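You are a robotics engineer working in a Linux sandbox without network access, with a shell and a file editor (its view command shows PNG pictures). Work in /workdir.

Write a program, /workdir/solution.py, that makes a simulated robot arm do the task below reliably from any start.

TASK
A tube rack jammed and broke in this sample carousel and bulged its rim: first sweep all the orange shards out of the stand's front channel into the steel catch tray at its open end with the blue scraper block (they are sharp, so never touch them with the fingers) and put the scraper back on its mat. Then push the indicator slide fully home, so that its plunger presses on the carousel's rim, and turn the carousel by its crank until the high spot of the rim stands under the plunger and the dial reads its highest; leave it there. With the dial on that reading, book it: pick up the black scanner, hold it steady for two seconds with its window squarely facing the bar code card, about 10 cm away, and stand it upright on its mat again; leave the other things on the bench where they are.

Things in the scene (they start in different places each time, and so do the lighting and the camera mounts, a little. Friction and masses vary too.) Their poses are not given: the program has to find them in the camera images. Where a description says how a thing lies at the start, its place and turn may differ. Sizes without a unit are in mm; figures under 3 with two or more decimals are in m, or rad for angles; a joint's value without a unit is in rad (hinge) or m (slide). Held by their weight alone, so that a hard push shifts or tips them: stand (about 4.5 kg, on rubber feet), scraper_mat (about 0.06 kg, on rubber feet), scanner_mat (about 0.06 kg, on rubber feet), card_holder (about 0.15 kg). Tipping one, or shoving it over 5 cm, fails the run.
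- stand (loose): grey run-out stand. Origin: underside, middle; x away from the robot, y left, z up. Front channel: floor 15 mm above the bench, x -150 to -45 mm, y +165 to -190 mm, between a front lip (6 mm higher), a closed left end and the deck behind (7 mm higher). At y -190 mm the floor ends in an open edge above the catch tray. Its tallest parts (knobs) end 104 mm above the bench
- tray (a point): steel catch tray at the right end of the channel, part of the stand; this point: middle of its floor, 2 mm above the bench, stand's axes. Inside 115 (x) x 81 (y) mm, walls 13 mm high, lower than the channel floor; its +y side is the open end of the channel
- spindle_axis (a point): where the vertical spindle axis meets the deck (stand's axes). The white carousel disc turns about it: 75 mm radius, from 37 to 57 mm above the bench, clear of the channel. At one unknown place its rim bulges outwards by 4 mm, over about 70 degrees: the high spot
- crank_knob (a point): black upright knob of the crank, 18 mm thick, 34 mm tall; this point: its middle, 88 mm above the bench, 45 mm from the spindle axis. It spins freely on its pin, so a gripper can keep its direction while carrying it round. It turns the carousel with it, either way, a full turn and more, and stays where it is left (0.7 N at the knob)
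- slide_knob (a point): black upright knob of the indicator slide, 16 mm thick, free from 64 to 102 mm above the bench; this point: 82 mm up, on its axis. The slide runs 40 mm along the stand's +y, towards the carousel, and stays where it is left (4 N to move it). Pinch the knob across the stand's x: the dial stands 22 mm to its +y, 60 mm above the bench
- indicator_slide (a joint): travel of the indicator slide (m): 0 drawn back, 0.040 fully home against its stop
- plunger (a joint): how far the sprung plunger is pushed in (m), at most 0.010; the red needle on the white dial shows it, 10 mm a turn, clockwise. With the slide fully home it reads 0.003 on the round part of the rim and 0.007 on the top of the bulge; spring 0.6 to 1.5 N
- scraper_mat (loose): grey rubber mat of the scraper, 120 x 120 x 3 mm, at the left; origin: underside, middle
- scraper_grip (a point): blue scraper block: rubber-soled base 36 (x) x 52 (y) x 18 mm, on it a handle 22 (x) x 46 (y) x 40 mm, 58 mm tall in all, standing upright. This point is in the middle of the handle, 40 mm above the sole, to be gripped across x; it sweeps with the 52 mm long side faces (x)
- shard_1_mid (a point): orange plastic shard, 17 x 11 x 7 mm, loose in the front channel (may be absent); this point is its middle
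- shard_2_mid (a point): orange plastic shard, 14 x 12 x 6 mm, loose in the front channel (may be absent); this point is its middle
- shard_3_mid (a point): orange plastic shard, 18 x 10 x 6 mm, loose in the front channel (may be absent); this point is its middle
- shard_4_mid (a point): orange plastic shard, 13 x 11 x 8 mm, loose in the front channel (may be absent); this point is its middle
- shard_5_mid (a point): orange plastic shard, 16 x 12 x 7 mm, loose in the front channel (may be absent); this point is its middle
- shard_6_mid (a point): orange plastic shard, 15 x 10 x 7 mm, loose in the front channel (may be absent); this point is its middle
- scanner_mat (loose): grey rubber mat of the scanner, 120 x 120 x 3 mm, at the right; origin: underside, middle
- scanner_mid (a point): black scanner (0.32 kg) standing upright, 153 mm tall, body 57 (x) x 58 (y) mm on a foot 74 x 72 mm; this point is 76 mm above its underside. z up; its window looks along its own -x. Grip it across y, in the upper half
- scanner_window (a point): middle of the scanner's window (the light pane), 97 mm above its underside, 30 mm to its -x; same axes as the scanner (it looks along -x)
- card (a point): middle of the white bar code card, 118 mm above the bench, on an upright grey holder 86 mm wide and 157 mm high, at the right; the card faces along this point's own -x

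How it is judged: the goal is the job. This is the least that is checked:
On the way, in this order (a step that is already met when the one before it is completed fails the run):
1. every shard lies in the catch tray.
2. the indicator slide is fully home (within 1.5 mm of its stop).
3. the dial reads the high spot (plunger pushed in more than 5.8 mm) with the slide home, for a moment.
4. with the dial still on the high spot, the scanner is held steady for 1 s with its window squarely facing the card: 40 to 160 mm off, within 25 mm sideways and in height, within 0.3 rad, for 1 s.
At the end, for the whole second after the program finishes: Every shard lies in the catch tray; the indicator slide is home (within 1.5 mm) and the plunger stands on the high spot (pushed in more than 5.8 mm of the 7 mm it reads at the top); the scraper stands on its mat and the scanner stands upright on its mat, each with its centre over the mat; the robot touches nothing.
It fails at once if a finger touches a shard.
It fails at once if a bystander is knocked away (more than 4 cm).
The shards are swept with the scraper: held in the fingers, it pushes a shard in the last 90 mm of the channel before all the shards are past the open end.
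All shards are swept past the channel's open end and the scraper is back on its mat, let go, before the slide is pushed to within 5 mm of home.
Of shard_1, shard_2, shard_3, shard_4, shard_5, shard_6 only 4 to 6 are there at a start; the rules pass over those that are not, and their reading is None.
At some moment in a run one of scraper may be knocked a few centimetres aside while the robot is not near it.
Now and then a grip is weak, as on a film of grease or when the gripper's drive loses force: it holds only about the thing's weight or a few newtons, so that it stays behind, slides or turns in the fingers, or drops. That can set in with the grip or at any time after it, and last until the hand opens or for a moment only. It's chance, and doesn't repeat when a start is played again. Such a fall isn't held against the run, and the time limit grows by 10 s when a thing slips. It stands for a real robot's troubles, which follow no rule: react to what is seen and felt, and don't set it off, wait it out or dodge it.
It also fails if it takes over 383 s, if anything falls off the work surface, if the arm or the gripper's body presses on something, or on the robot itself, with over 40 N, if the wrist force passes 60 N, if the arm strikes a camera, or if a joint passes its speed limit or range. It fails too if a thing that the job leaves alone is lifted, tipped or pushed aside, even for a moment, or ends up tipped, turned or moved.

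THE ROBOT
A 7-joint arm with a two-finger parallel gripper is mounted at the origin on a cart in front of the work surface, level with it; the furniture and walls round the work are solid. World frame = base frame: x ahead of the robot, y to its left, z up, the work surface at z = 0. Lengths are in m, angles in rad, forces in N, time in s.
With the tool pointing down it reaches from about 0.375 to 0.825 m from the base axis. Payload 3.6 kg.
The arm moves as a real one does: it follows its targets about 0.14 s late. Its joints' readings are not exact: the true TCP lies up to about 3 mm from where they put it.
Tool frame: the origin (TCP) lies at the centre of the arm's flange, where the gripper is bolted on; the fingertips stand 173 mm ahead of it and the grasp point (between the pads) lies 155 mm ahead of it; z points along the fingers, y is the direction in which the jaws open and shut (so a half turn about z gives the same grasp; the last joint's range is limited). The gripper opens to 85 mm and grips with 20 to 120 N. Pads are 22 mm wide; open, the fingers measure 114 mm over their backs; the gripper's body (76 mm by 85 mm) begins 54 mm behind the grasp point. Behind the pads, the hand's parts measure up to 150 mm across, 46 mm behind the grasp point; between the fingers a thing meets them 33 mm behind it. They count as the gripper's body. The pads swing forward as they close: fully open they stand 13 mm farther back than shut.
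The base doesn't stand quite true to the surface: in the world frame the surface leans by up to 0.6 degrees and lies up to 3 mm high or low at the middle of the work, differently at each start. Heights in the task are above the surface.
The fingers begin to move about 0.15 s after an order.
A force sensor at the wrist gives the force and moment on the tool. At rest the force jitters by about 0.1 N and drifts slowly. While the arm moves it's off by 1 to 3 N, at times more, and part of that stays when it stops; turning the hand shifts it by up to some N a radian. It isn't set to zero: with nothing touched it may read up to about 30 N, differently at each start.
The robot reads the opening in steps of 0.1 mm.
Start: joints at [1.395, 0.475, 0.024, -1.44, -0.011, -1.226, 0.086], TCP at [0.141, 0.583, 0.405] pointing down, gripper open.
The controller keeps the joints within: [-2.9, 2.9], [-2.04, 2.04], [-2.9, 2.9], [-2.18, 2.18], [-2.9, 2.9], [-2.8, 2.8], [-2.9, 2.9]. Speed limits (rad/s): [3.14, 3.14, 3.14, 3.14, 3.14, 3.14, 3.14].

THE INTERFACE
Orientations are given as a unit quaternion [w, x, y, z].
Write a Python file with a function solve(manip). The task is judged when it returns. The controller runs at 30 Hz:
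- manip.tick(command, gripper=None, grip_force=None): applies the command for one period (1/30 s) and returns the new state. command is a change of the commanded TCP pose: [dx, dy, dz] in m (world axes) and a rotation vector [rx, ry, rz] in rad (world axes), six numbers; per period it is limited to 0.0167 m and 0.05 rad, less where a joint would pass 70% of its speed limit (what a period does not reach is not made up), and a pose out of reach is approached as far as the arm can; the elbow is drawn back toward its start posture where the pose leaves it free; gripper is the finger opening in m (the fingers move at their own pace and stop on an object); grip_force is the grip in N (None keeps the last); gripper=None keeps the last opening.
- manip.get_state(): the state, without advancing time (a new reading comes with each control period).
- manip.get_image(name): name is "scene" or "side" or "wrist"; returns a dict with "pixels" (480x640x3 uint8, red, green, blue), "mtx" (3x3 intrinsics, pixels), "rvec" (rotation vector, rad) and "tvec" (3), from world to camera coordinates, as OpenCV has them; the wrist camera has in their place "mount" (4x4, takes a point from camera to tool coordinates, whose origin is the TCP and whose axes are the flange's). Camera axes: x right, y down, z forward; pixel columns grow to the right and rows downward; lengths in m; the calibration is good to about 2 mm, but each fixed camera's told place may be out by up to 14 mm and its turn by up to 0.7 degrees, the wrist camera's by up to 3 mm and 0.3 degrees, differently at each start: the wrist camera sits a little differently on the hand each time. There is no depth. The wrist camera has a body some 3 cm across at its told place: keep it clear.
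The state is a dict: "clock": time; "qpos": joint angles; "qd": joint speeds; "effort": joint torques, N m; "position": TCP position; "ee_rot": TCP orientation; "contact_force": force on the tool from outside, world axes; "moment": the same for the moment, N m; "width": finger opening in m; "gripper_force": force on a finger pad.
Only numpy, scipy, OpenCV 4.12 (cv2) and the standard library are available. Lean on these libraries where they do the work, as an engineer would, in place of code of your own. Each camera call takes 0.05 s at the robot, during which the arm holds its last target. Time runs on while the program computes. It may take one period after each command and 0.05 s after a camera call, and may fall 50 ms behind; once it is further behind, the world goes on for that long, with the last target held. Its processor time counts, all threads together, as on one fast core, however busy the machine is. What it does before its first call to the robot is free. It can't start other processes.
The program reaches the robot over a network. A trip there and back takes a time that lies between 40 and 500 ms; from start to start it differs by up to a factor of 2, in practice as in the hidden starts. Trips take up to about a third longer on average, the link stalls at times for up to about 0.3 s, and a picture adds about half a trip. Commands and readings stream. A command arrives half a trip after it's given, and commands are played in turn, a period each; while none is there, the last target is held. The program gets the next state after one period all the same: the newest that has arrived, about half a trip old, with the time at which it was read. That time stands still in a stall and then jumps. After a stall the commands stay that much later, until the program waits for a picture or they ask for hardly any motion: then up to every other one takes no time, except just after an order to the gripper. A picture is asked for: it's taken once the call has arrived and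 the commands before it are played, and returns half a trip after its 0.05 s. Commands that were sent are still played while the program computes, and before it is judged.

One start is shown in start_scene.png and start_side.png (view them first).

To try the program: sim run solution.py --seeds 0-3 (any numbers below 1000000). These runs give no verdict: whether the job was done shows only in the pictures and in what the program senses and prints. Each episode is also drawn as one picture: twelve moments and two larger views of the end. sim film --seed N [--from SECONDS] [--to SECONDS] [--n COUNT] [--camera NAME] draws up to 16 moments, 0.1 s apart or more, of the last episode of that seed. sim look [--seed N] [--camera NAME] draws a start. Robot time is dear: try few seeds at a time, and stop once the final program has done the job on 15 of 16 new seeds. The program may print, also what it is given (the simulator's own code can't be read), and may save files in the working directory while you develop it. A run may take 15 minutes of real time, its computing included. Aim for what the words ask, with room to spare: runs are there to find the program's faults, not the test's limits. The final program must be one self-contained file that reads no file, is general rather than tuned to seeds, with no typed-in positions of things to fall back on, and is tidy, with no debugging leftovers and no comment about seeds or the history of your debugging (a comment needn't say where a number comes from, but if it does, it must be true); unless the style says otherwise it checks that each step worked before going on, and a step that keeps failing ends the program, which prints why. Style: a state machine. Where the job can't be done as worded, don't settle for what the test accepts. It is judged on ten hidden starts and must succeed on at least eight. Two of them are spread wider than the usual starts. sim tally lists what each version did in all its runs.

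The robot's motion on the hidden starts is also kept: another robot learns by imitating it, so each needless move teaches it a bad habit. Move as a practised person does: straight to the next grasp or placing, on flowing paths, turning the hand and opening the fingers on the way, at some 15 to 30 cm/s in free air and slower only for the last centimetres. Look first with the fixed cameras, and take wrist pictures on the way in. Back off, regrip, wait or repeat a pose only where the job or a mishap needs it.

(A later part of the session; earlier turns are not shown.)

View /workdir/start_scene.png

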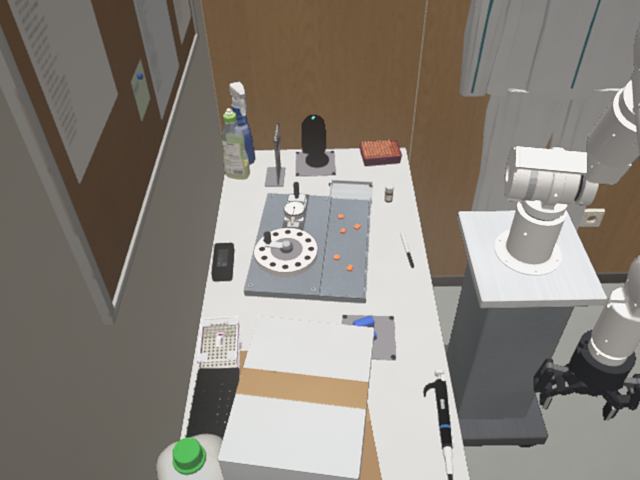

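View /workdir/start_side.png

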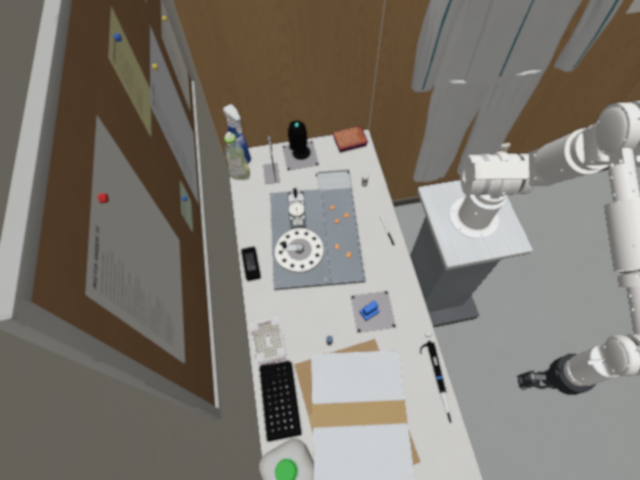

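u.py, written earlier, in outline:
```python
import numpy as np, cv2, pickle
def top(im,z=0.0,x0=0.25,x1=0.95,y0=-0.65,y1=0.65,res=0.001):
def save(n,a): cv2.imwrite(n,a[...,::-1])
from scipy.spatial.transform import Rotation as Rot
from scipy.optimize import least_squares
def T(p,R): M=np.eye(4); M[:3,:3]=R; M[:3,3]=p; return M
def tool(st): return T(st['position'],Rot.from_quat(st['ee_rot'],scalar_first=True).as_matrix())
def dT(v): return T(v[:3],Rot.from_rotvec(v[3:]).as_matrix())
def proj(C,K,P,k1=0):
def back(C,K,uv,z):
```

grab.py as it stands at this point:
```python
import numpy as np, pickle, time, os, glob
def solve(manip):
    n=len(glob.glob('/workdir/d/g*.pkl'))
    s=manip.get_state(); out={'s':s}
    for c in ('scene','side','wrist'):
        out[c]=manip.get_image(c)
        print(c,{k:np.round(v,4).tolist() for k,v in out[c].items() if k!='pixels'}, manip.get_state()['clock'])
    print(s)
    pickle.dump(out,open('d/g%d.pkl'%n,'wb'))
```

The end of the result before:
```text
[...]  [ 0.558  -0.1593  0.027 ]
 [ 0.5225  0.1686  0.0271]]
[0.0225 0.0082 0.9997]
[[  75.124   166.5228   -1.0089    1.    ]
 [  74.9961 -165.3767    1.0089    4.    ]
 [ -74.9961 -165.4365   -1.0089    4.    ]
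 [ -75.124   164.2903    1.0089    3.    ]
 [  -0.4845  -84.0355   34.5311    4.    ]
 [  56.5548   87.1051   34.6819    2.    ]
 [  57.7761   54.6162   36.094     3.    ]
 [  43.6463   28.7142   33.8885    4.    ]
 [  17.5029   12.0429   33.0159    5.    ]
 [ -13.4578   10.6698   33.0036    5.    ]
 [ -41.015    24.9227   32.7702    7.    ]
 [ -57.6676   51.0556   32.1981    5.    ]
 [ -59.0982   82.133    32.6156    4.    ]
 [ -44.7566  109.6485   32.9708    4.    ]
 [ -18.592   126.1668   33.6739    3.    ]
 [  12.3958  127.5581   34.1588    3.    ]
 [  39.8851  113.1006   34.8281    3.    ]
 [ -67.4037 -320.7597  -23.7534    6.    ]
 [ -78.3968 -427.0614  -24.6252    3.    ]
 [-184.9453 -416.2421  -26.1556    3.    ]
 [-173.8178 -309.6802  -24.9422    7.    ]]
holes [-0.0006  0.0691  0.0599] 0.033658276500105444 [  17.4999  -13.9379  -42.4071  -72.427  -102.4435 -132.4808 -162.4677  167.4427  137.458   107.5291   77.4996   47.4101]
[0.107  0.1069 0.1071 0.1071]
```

```bash
cd /workdir; cat > rect.py <<'E'
from u import *
k='48575'; d=pickle.load(open(f'd/f{k}.pkl','rb')); b=pickle.load(open(f'd/ba{k}.pkl','rb')); K=np.array(d['w'][0][0]['mtx'])
S=b['S']@T([-.045,0.005,-.025],np.eye(3))
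def rect(i,z,x0,x1,y0,y1,res,step=10):
    Y,X=np.meshgrid(np.arange(y1,y0,-res),np.arange(x1,x0,-res)); P=np.stack([X,Y,X*0+z],-1).reshape(-1,3)/1e3
    uv=proj(np.linalg.inv(S)@b['C'][i],K,P,b['k1']).reshape(*X.shape,2).astype(np.float32)
    a=cv2.remap(d['w'][i][0]['pixels'],uv[...,0],uv[...,1],cv2.INTER_CUBIC)
    for y in range(y0,y1,step):
      for x in range(x0,x1,step): cv2.circle(a,(int((y1-y)/res),int((x1-x)/res)),2 if x%50==0 and y%50==0 else 1,(0,0,255) if x or y else (255,0,0),-1)
    return a
if __name__=='__main__':
  save('pics/a.png',np.vstack([rect(1,15,-170,0,-300,200,1/3),rect(2,15,-170,0,-300,200,1/3)]))
  save('pics/b.png',rect(3,22,-170,170,-300,200,1/3))
E
python3 rect.py
```

View /workdir/pics/a.png

View /workdir/pics/b.png

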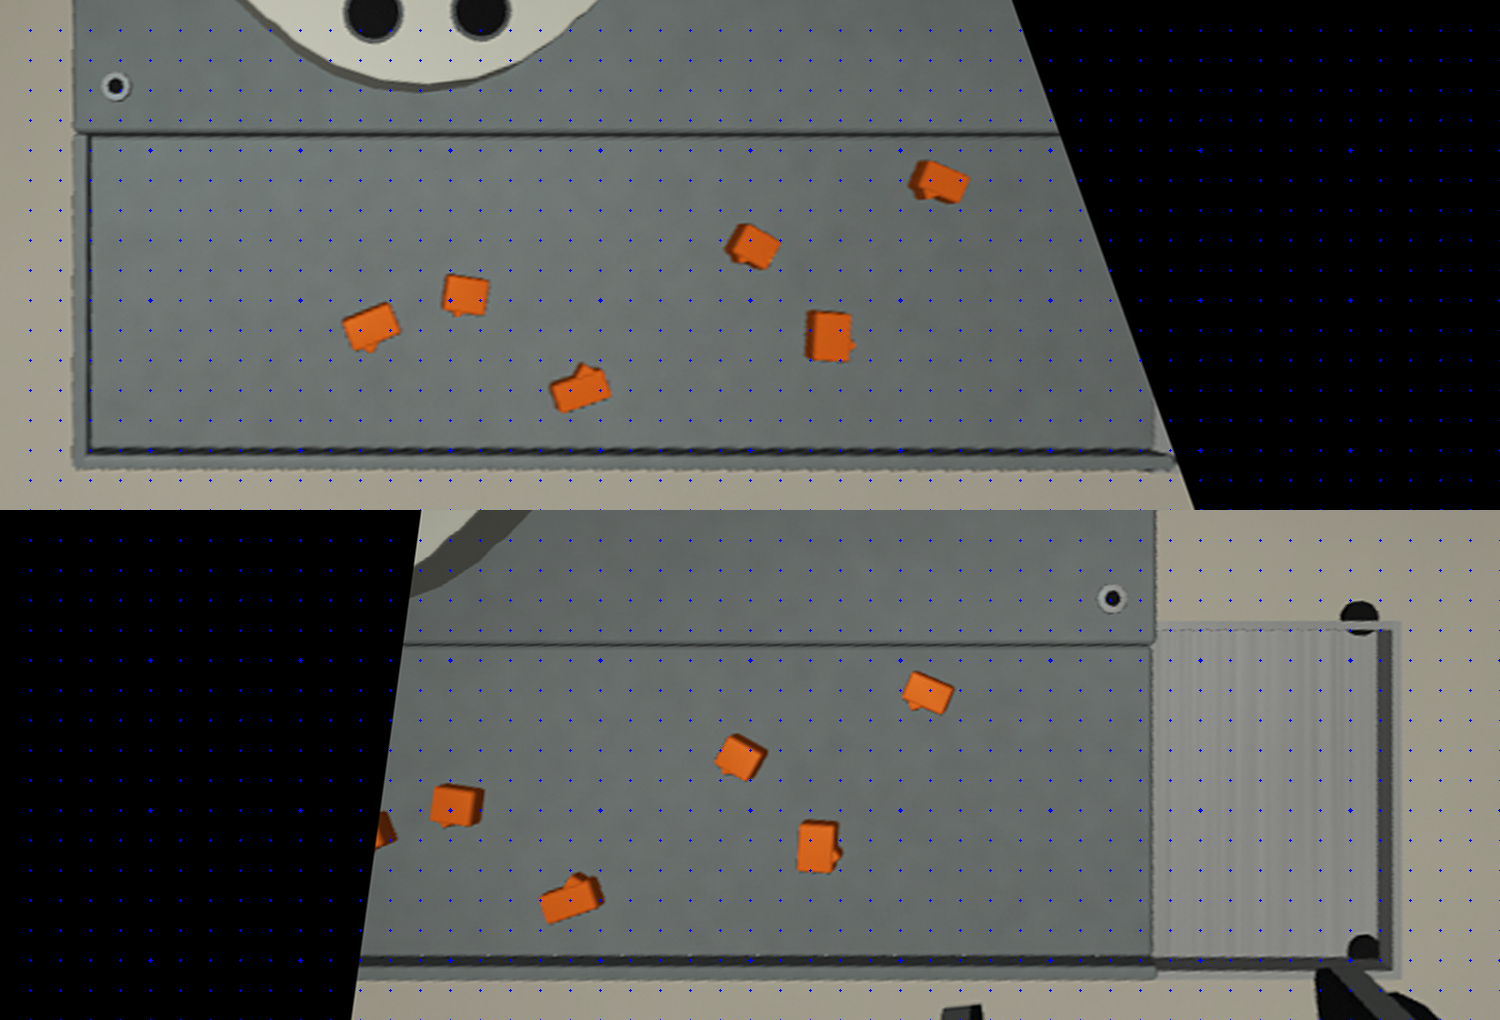

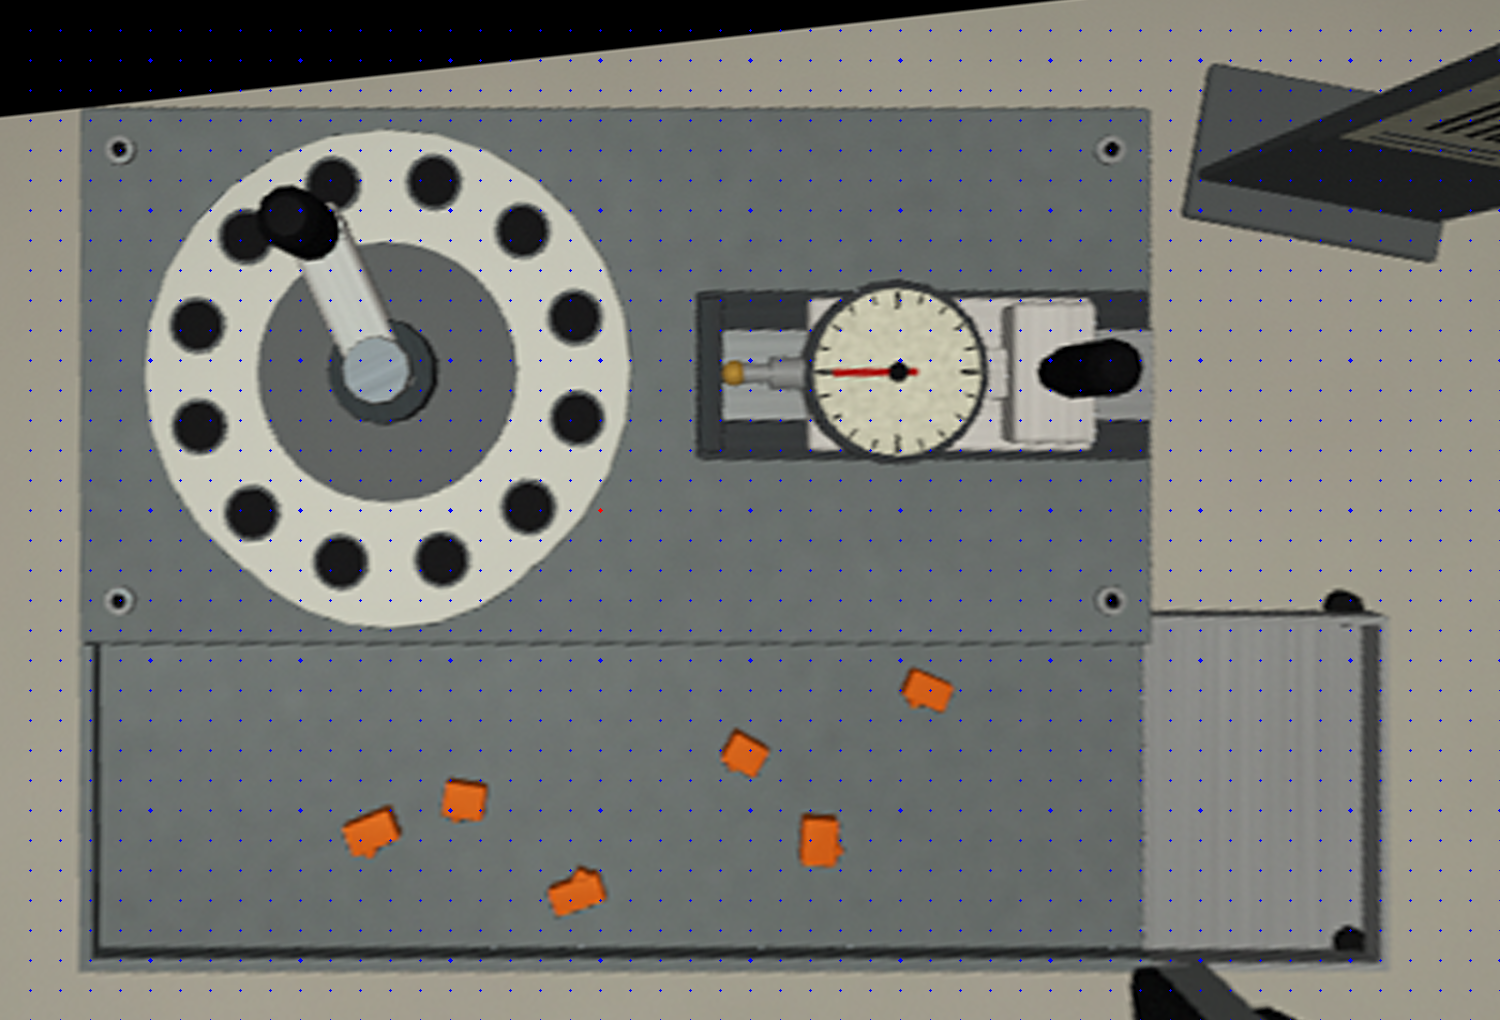

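```bash
cd /workdir; rm d/g*.pkl; cat > grab.py <<'E'
import numpy as np, pickle
def solve(manip):
    out={'s':manip.get_state()}
    for c in ('scene','side','wrist'): out[c]=manip.get_image(c)
    key='%05d'%(abs(out['scene']['tvec'][0])*1e5); print(key)
    pickle.dump(out,open('d/g%s.pkl'%key,'wb'))
E
sim run grab.py --seeds 0-23 | grep -E '^seed|^ +[0-9]' | paste - - | cut -c1-10,40-; python3 -c "
from u import *
import glob
f=sorted(glob.glob('d/g*.pkl')); D=[pickle.load(open(x,'rb')) for x in f]; print(len(D))
t=[cv2.putText(top(d['side'],x0=.24,x1=.84,y0=-.5,y1=.5,res=.0025).copy(),n[3:8],(0,20),0,.6,(255,0,0),2) for d,n in zip(D,f)]
save('pics/a.png',np.vstack([np.hstack(t[i:i+4]) for i in range(0,24,4)]))
t=[d['wrist']['pixels'][280:400,180:580] for d in D]
save('pics/b.png',np.vstack([np.hstack(t[i:i+4]) for i in range(0,24,4)]))
"
```

View /workdir/pics/a.png

View /workdir/pics/b.png

```text
seed 0: ra the program computed)	    48575
seed 1: ra the program computed)	    54743
seed 2: ra
seed 3: ra the program computed)	    51638
seed 4: ra the program computed)	    52116
seed 5: ra
seed 6: ra
seed 7: ra
seed 8: ra
seed 9: rathe program computed)	    49740
seed 10: re the program computed)	    52372
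seed 11: re the program computed)	    50624
seed 12: r
seed 13: r
seed 14: re the program computed)	    54144
seed 15: r
seed 16: r
seed 17: r
seed 18: r
seed 19: r
seed 20: r
seed 21: r
seed 22: r
seed 23: r
24
```

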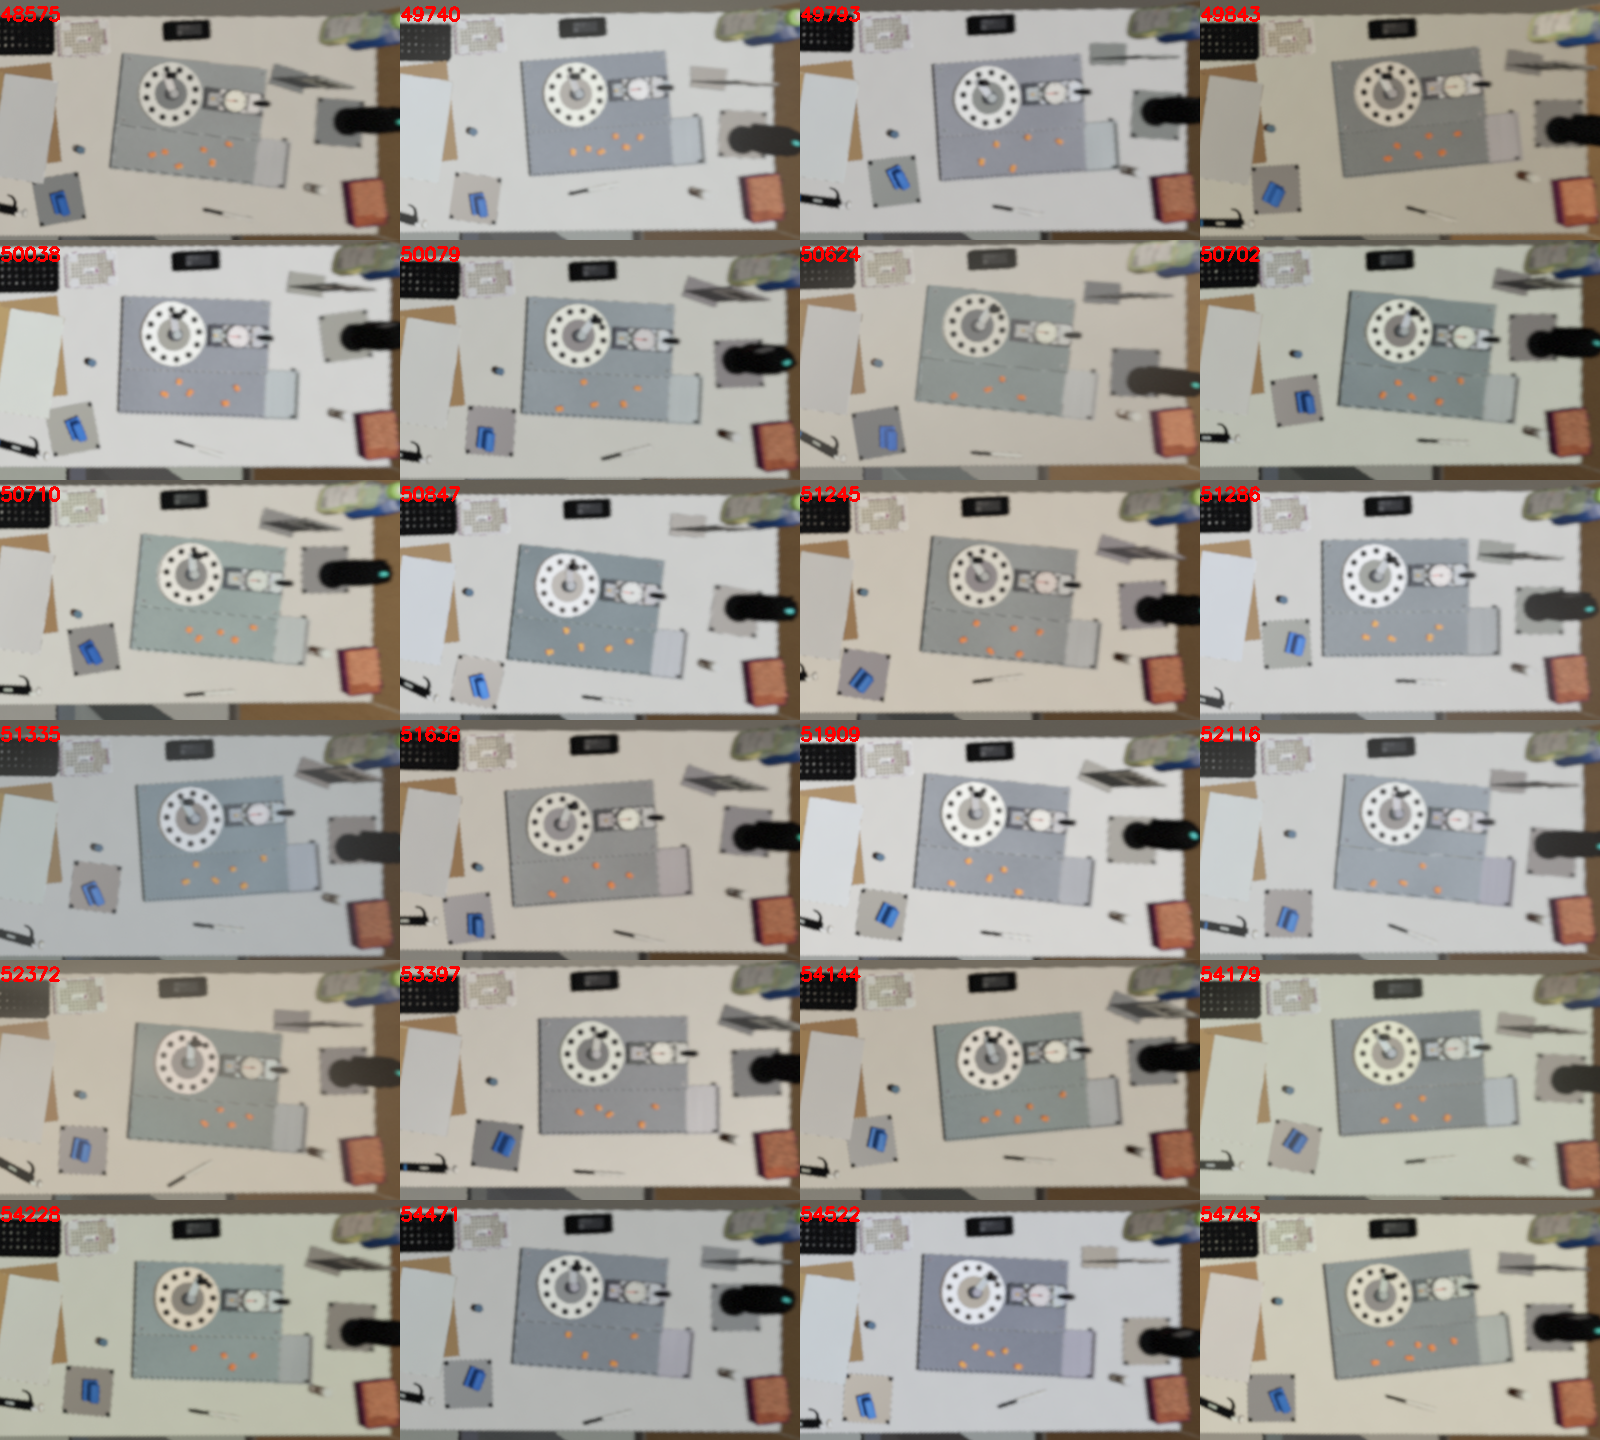

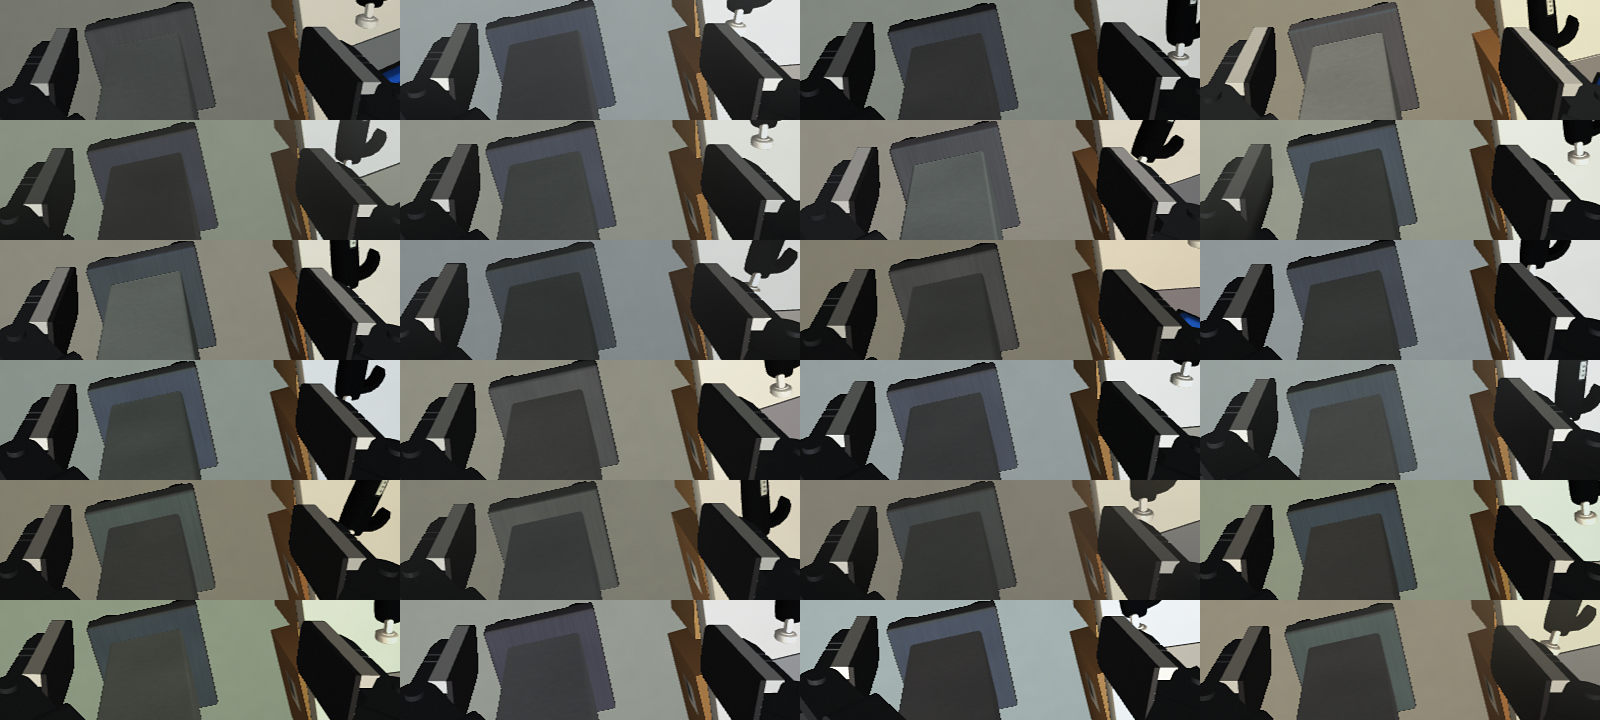

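```bash
cd /workdir; cat > tab.py <<'E'
from u import *
import glob
np.set_printoptions(precision=2,suppress=True,linewidth=150)
A=[];t=[]
for f in sorted(glob.glob('d/g*.pkl')):
    d=pickle.load(open(f,'rb')); g=d['wrist']['pixels'].min(2).astype(np.float32); r=[]
    for u,v in ((219,365),(546,366)):
        roi=g[v-18:v+19,u-24:u+25]
        s=cv2.blur(roi,(7,5)); _,mx,_,(a,b)=cv2.minMaxLoc(s[6:-6,8:-8]); a+=8;b+=6
        big=cv2.resize(roi,None,fx=4,fy=4,interpolation=cv2.INTER_LINEAR)
        n,l,st,c=cv2.connectedComponentsWithStats(cv2.morphologyEx((big>.8*mx).astype(np.uint8),cv2.MORPH_OPEN,np.ones((9,9))))
        i=l[b*4,a*4]; r+=[*((c[i]+.5)/4-.5+[u-24,v-18]),st[i,4]/16,mx]
        t.append(np.dstack([big,big,np.where(l==i,0,big)]).astype(np.uint8))
    print(f,np.array(r),d['s']['width']); A.append(r)
print(np.mean(A,0),np.std(A,0))
save('pics/a.png',np.vstack([np.hstack(t[i:i+8]) for i in range(0,48,8)]))
E
python3 tab.py
```

View /workdir/pics/a.png

```text
d/g48575.pkl [222.97 367.49  90.5  171.26 548.9  367.33 158.44 166.06] 0.085455
d/g49740.pkl [222.86 362.27  97.06 232.34 550.33 363.84 160.19 230.74] 0.085455
d/g49793.pkl [217.13 361.33  93.62 206.26 548.08 362.34 160.12 200.69] 0.085455
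d/g49843.pkl [217.6  358.37 347.56 197.49 547.54 360.99 414.19 182.31] 0.085455
d/g50038.pkl [216.37 368.5   96.69 201.26 544.95 370.08 159.5  197.63] 0.085455
d/g50079.pkl [223.6  363.82  90.38 208.54 552.7  365.15 166.25 200.63] 0.085455
d/g50624.pkl [223.45 365.05  92.81 195.06 544.19 366.9  160.62 191.14] 0.085455
d/g50702.pkl [214.61 363.01  89.88 204.   562.6  352.9  188.12 217.71] 0.085455
d/g50710.pkl [221.82 366.13  92.56 193.06 563.67 353.61 186.88 196.71] 0.085455
d/g50847.pkl [208.04 362.62 105.19 228.09 538.65 363.29 155.19 221.66] 0.085455
d/g51245.pkl [219.84 370.17  93.12 174.51 549.34 371.74 159.81 167.69] 0.085455
d/g51286.pkl [215.99 362.35  92.19 236.77 542.79 362.29 155.44 231.46] 0.085455
d/g51335.pkl [222.05 362.31  91.06 225.31 543.12 362.58 145.38 214.49] 0.085455
d/g51638.pkl [219.19 362.73  87.75 204.09 547.48 363.21 156.25 197.03] 0.085455
d/g51909.pkl [218.87 359.31  89.81 238.17 546.67 360.33 159.94 235.2 ] 0.085455
d/g52116.pkl [222.03 354.08  83.31 233.86 540.12 354.16 144.25 232.49] 0.085455
d/g52372.pkl [215.04 363.12  93.56 181.49 561.18 352.67 211.62 177.54] 0.085455
d/g53397.pkl [219.11 362.33  93.   202.09 547.33 362.97 161.56 173.74] 0.085455
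d/g54144.pkl [222.41 365.82  83.81 196.71 547.53 366.31 159.56 166.26] 0.085455
d/g54179.pkl [215.37 363.79  91.19 205.83 563.52 352.85 165.06 204.66] 0.085455
d/g54228.pkl [215.04 358.43  96.69 196.89 547.31 361.05 160.75 193.11] 0.085455
d/g54471.pkl [220.86 365.26  96.88 224.8  552.18 365.94 164.88 220.31] 0.085455
d/g54522.pkl [222.81 350.87  97.81 238.89 545.51 353.04 158.19 247.31] 0.085455
d/g54743.pkl [212.19 365.2   97.38 189.49 537.47 365.57 146.12 178.46] 0.085455
[218.72 362.68 103.49 207.76 548.88 361.71 173.26 201.88] [ 3.97  4.18 51.1  19.71  7.21  5.57 52.19 23.51]
```

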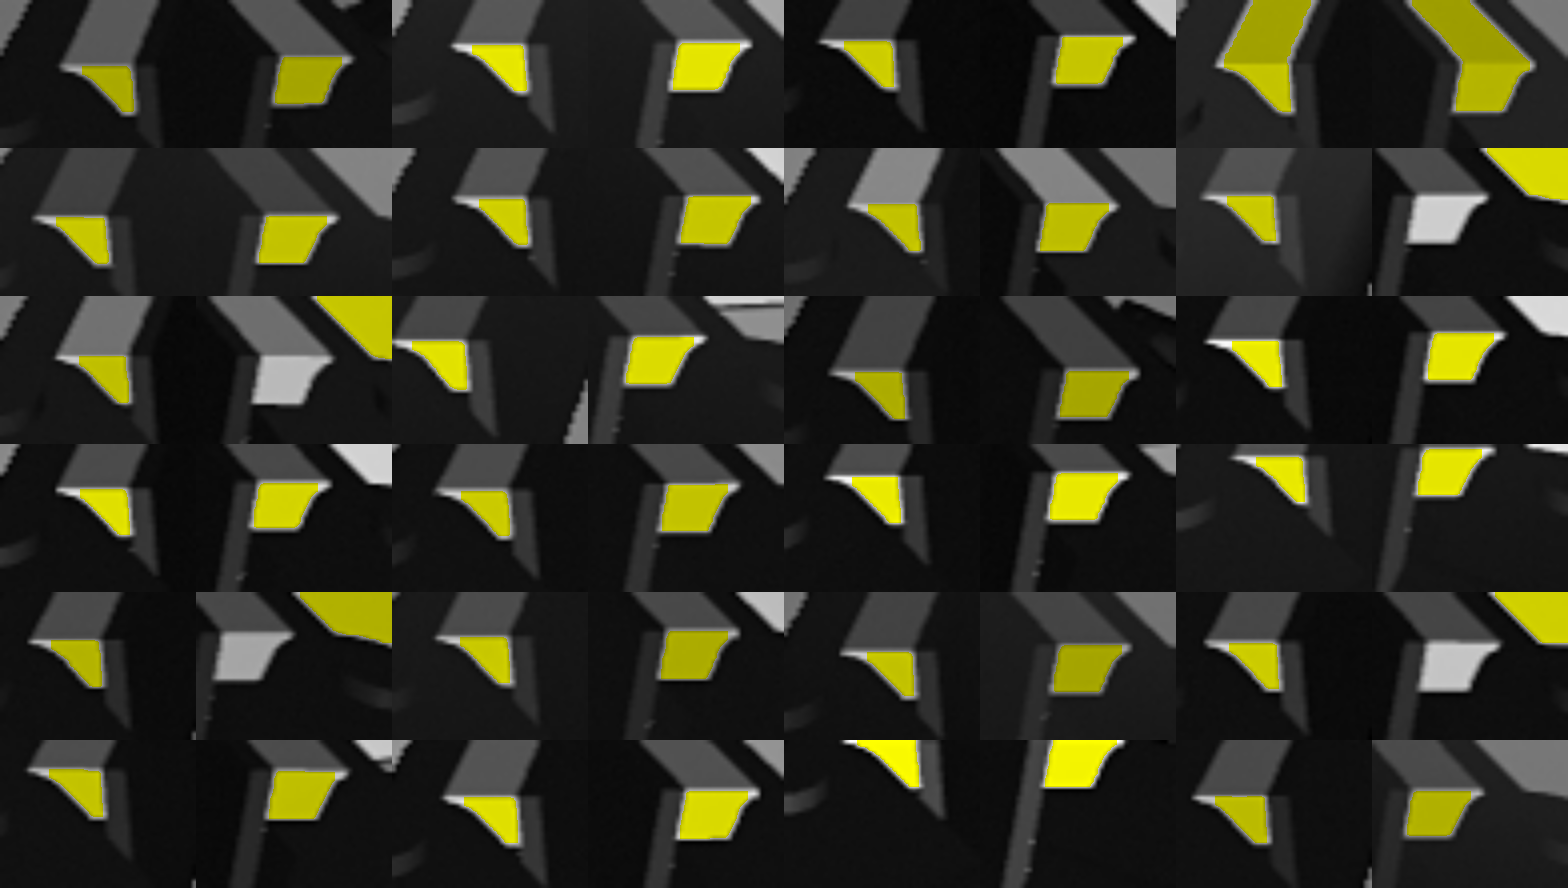

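```bash
cd /workdir; cat > shp.py <<'E'
from u import *
np.set_printoptions(precision=1,suppress=True,linewidth=150)
k='48575'; d=pickle.load(open(f'd/f{k}.pkl','rb')); b=pickle.load(open(f'd/ba{k}.pkl','rb')); K=np.array(d['w'][0][0]['mtx'])
S=b['S']@T([-.045,0.010,-.025],np.eye(3)); C=[np.linalg.inv(S)@c for c in b['C']]; W=[x[0]['pixels'] for x in d['w']]
def tri(obs):
    s=least_squares(lambda p:np.concatenate([proj(C[i],K,p)[0]-u for i,u in obs]),[0,0,0.05]); return s.x*1e3, s.fun
t1=lambda u,v:(6,np.array([u/3+190-.33,(v-960)/3-.33])); t2=lambda u,v:(8,np.array([(u-540)/3+200-.33,(v-960)/3+110-.33])); t3=lambda u,v:(10,np.array([(u-1080)/3+280-.33,(v-960)/3+30-.33]))
P={}
for n,o in dict(bl=[t1(208,1040),t3(1281,1054)],br=[t1(459,1123),t2(962,1227),t3(1491,1159)],fr=[t1(416,1281),t2(927,1347)],fl=[t1(173,1205),t2(719,1289)],tl=[t1(66,1050),t2(650,1052),t3(1185,1180)],tr=[t1(438,1172),t2(938,1128),t3(1475,1313)],pr=[t1(423,1240),t2(931,1312)],cbr=[t1(413,1218),t2(921,1241)],ctl=[t1(78,1074),t2(666,1068)],ctr=[t1(416,1184),t2(924,1140)]).items():
    P[n],r=tri(o); print(n,P[n],r)
o=(P['bl']+P['br']+P['fl']+P['fr'])/4; ey=P['bl']+P['fl']-P['br']-P['fr']; a=np.arctan2(-ey[0],ey[1]); R=Rot.from_euler('z',a).as_matrix(); o[2]=0; print(o,a)
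for n in P: print(n,(P[n]-o)@R)
# LED
ob=[]
for i in range(6,11):
    w=W[i].astype(int); m=(w[...,1]-w[...,0]>80)&(w[...,1]>200)&(w[...,2]>180); v,u=np.nonzero(m); ob.append((i,np.array([u.mean(),v.mean()])))
L,r=tri(ob); print('led',L,r)
for i in range(6,11):
    w=W[i].astype(int); m=(w[...,1]-w[...,0]>80)&(w[...,1]>200)&(w[...,2]>180); v,u=np.nonzero(m); q=np.array([back(C[i],K,x,L[2]/1e3) for x in zip(u,v)])[:,:2]; e,V=np.linalg.eigh(np.cov(q.T)); ang=np.arctan(V[1,0]/V[0,0]); print(np.degrees(ang),np.sqrt(e*12)*1e3)
    if i==7: A=ang
def carve(idx,o,A,rng,zs,thr,res=.5):
    out=[]
    for z in zs:
        Y,X=np.meshgrid(np.arange(rng,-rng,-res),np.arange(rng,-rng,-res)); P=(np.stack([X,Y,X*0+z],-1).reshape(-1,3)@Rot.from_euler('z',A).as_matrix().T+[o[0],o[1],0])/1e3
        acc=np.zeros(len(P))
        for i in idx:
            uv=proj(C[i],K,P).astype(np.float32).reshape(*X.shape,2); acc+=cv2.remap((W[i].max(2)<thr).astype(np.float32)+(W[i][...,1].astype(int)-W[i][...,0]>30).astype(np.float32),uv[...,0],uv[...,1],1,borderValue=1).clip(0,1).ravel()
        a=cv2.cvtColor(((acc/len(idx))**3*255).reshape(X.shape).astype(np.uint8),cv2.COLOR_GRAY2RGB); a[::20,::20]=(255,0,0); a[len(a)//2,:]=a[:,len(a)//2]=(0,200,0); cv2.putText(a,str(z),(0,15),0,.5,(255,255,0)); out.append(a)
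    return out
t=carve(range(6,11),L,A,50,[3,10,20,40,60,80,100,120,135,145,150,155],35)
t+=carve([3,4,5,6,8,10],(45,-140),0,50,[50,66,82,98,102,106],22)
t+=carve([3,4,10],(45,60),0,50,[50,66,82,98,102,106],22)
save('pics/a.png',cv2.resize(np.vstack([np.hstack(t[i:i+6]) for i in range(0,24,6)]),None,fx=1.3,fy=1.3))
E
python3 shp.py
```

View /workdir/pics/a.png

```text
bl [ 153.6 -218.4    4.9] [ 0.3 -0.1 -0.3  0.1]
br [ 137.8 -304.7    3.7] [-0.  -0.2 -0.1  0.2  0.1  0.2]
fr [  85.1 -295.5    3.3] [-0.  0.  0. -0.]
fl [ 101.1 -208.8    3.2] [ 0.2 -0.  -0.3 -0. ]
tl [ 116.5 -213.2  156.1] [-0.5  0.9  0.3 -0.5  0.5 -0.7]
tr [ 102.1 -295.9  152.9] [-0.2 -0.3  0.4  0.1 -0.1  0.2]
pr [  98.6 -296.2    7.4] [-0.3  0.   0.4 -0. ]
cbr [  98.6 -291.7   79.6] [-0.2  0.   0.3 -0. ]
ctl [ 113.4 -216.   152.6] [ 1.1 -0.1 -1.5 -0.1]
ctr [  99.3 -291.6  150.7] [ 0.3 -0.  -0.4  0. ]
[ 119.4 -256.9    0. ] -0.18175886713640288
bl [26.7 44.   4.9]
br [ 26.7 -43.7   3.7]
fr [-26.7 -44.2   3.3]
fl [-26.7  44.    3.2]
tl [-10.7  42.4 156.1]
tr [ -9.9 -41.5 152.9]
pr [-13.4 -42.4   7.4]
cbr [-14.1 -38.   79.6]
ctl [-13.3  39.1 152.6]
ctr [-13.5 -37.8 150.7]
led [  35.7 -408.1  153.8] [-0.1 -0.1 -0.2 -0.1  0.1  0.   0.2 -0.   0.3  0. ]
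14.561235853081584 [ 5.3 12. ]
13.584129398162698 [ 5.3 12.4]
14.344703226286533 [ 5.2 12.5]
13.730481520227281 [ 5.9 12. ]
12.94992669418631 [ 5.1 12. ]
```

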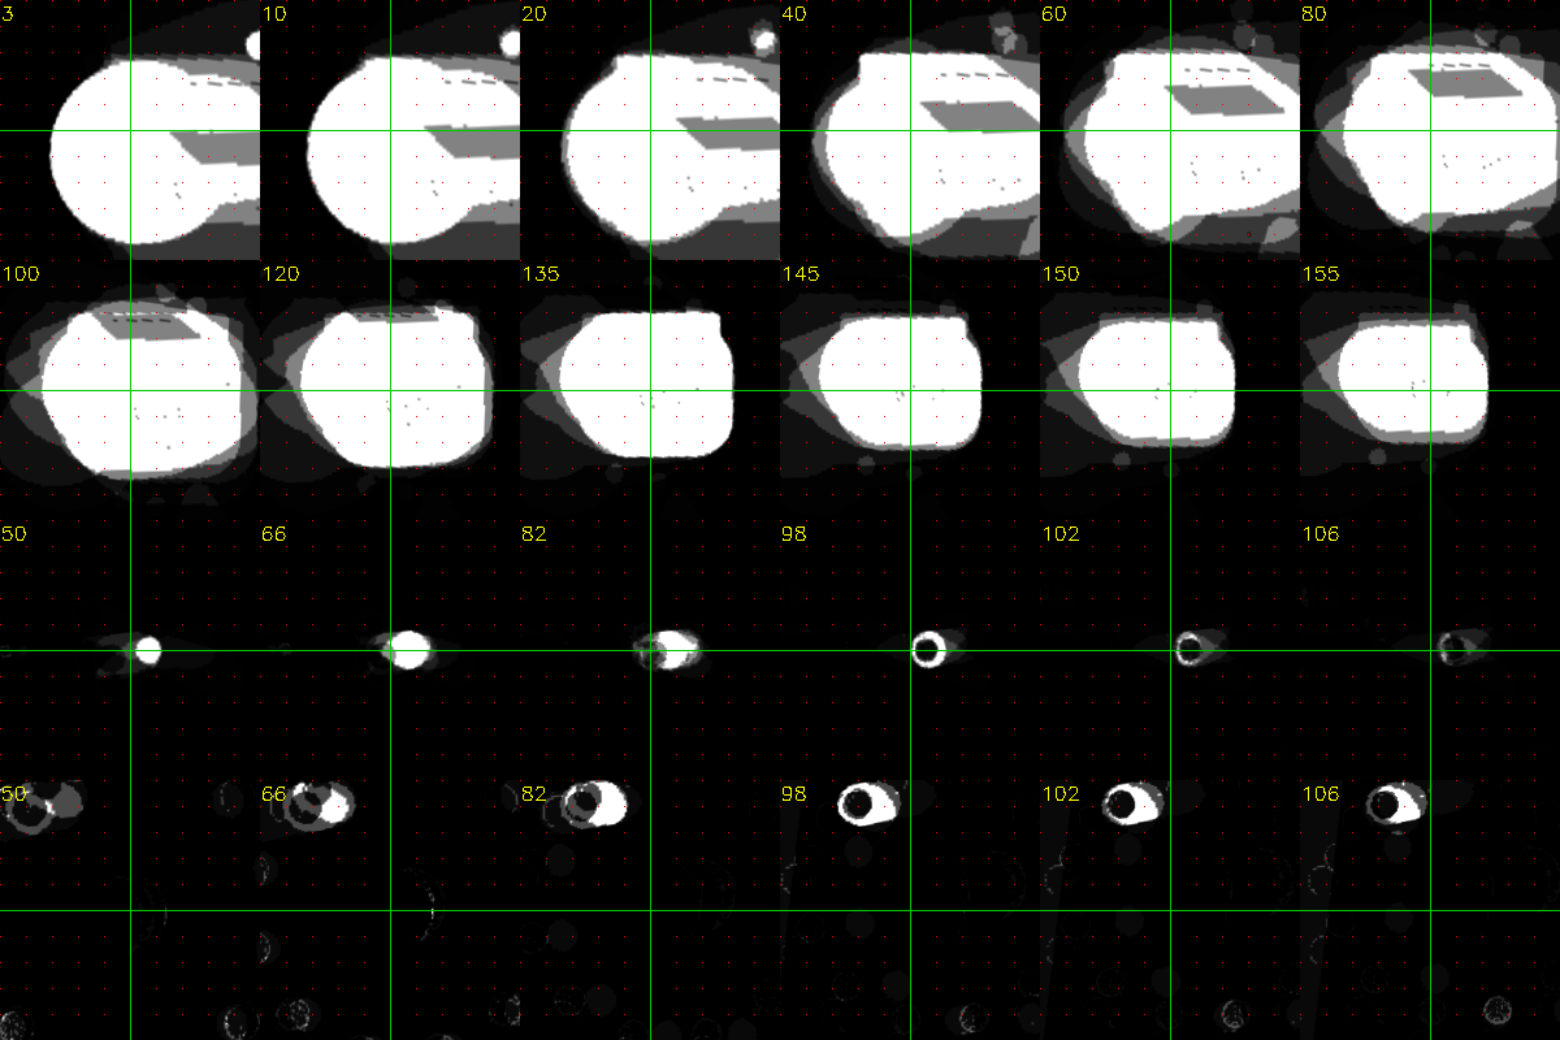

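```bash
cd /workdir; cat > shp2.py <<'E'
from u import *
np.set_printoptions(precision=1,suppress=True,linewidth=150)
th=np.linspace(0,2*np.pi,48,endpoint=False); N=np.c_[np.cos(th),np.sin(th)]
def rbox(c,h,r):
    g=np.array([[a,b,e] for a in(-1,1) for b in(-1,1) for e in (-1,1)]); return np.array(c)+g*(np.array(h)-r), np.full(8,r)
def model(m):
    a=rbox([m[0],m[1],(m[5]+20)/2],[m[2],m[3],(m[5]-20)/2],m[4]); f=rbox([m[6]-5,m[1],(m[8]+m[9])/2],[5,m[7],(m[9]-m[8])/2],1.)
    c=np.vstack([np.c_[N*m[12]+m[10:12],np.full(48,z)] for z in (0,m[13])]); return np.vstack([a[0],f[0],c]),np.r_[a[1],f[1],np.zeros(96)]
views=[];t=[]
for k in ('48575','54743'):
    d=pickle.load(open(f'd/f{k}.pkl','rb')); b=pickle.load(open(f'd/ba{k}.pkl','rb')); K=np.array(d['w'][0][0]['mtx']); C=b['C']; W=[x[0]['pixels'] for x in d['w']]
    ob=[];px={}
    for i in range(6,11):
        w=W[i].astype(int); m=(w[...,1]-w[...,0]>80)&(w[...,1]>200)&(w[...,2]>180); v,u=np.nonzero(m); ob.append((i,np.array([u.mean(),v.mean()]))); px[i]=np.c_[u,v]
    L=least_squares(lambda p:np.concatenate([proj(C[i],K,p)[0]-u for i,u in ob]),[.5,-.3,0.15]).x
    q=np.array([back(C[7],K,x,L[2]) for x in px[7]])[:,:2]; e,V=np.linalg.eigh(np.cov(q.T)); A=np.arctan(V[1,0]/V[0,0]); print(L*1e3,A)
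    F=T(L-[0,0,.153],Rot.from_euler('z',A).as_matrix())
    for i,u in ob:
        g=W[i].max(2); uu=u.astype(int); roi=g[uu[1]-14:uu[1]+14,uu[0]-6:uu[0]+6]; thr=np.percentile(roi,25)*1.5+12
        w=W[i].astype(int); m=((g<thr)&(w[...,0]-w[...,2]<12))|(w[...,1]-w[...,0]>30); m=cv2.morphologyEx(m.astype(np.uint8),cv2.MORPH_OPEN,cv2.getStructuringElement(2,(5,5)))
        n,l=cv2.connectedComponents(m); v,u=np.nonzero(l==l[uu[1],uu[0]]); views.append((np.linalg.inv(F)@C[i],(np.c_[u,v]@N.T).max(0)+.5,W[i],uu,len(views)//5))
def sup(C,P,r):
    z=((P/1e3-C[:3,3])@C[:3,:3])[:,2]; return (proj(C,K,P/1e3)@N.T+(r/1e3*K[0,0]/z)[:,None]).max(0)
m0=np.array([-5,0,25,29,10,153,29,25,40,135,-6,0,36,12.,0,0])
def f(m): P,r=model(m); return np.r_[np.concatenate([sup(C,P@Rot.from_euler('z',m[14+j]/57.3).as_matrix().T,r)-s for C,s,_,_,j in views]),(m-m0)*.05]
s=least_squares(f,m0,loss='cauchy'); print(s.x,np.median(abs(s.fun)))
P,r=model(s.x)
for C,su,w,uu,j in views:
    a=cv2.resize((255*(w/255.)**.5).astype(np.uint8),None,fx=2,fy=2); h=sup(C,P@Rot.from_euler('z',s.x[14+j]/57.3).as_matrix().T,r)
    for i in range(48): p=np.linalg.solve(N[[i-1,i]],h[[i-1,i]]); cv2.circle(a,(int(p[0]*2),int(p[1]*2)),1,(255,0,0),-1)
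    t.append(cv2.getRectSubPix(a,(320,320),(uu[0]*2.-30,uu[1]*2.)))
save('pics/a.png',np.vstack([np.hstack(t[:5]),np.hstack(t[5:])]))
E
python3 shp2.py
```

View /workdir/pics/a.png

```text
[ 551.7 -375.4  156.9] 0.12209601166315448
[ 535.9 -350.9  157. ] 0.25148729994240704
[  0.3  -4.   25.4  27.6  13.2 146.5  29.9  24.   43.8 132.5  -8.9  -3.5  35.1  21.3   0.6  -0.7] 0.3716486666204091
```

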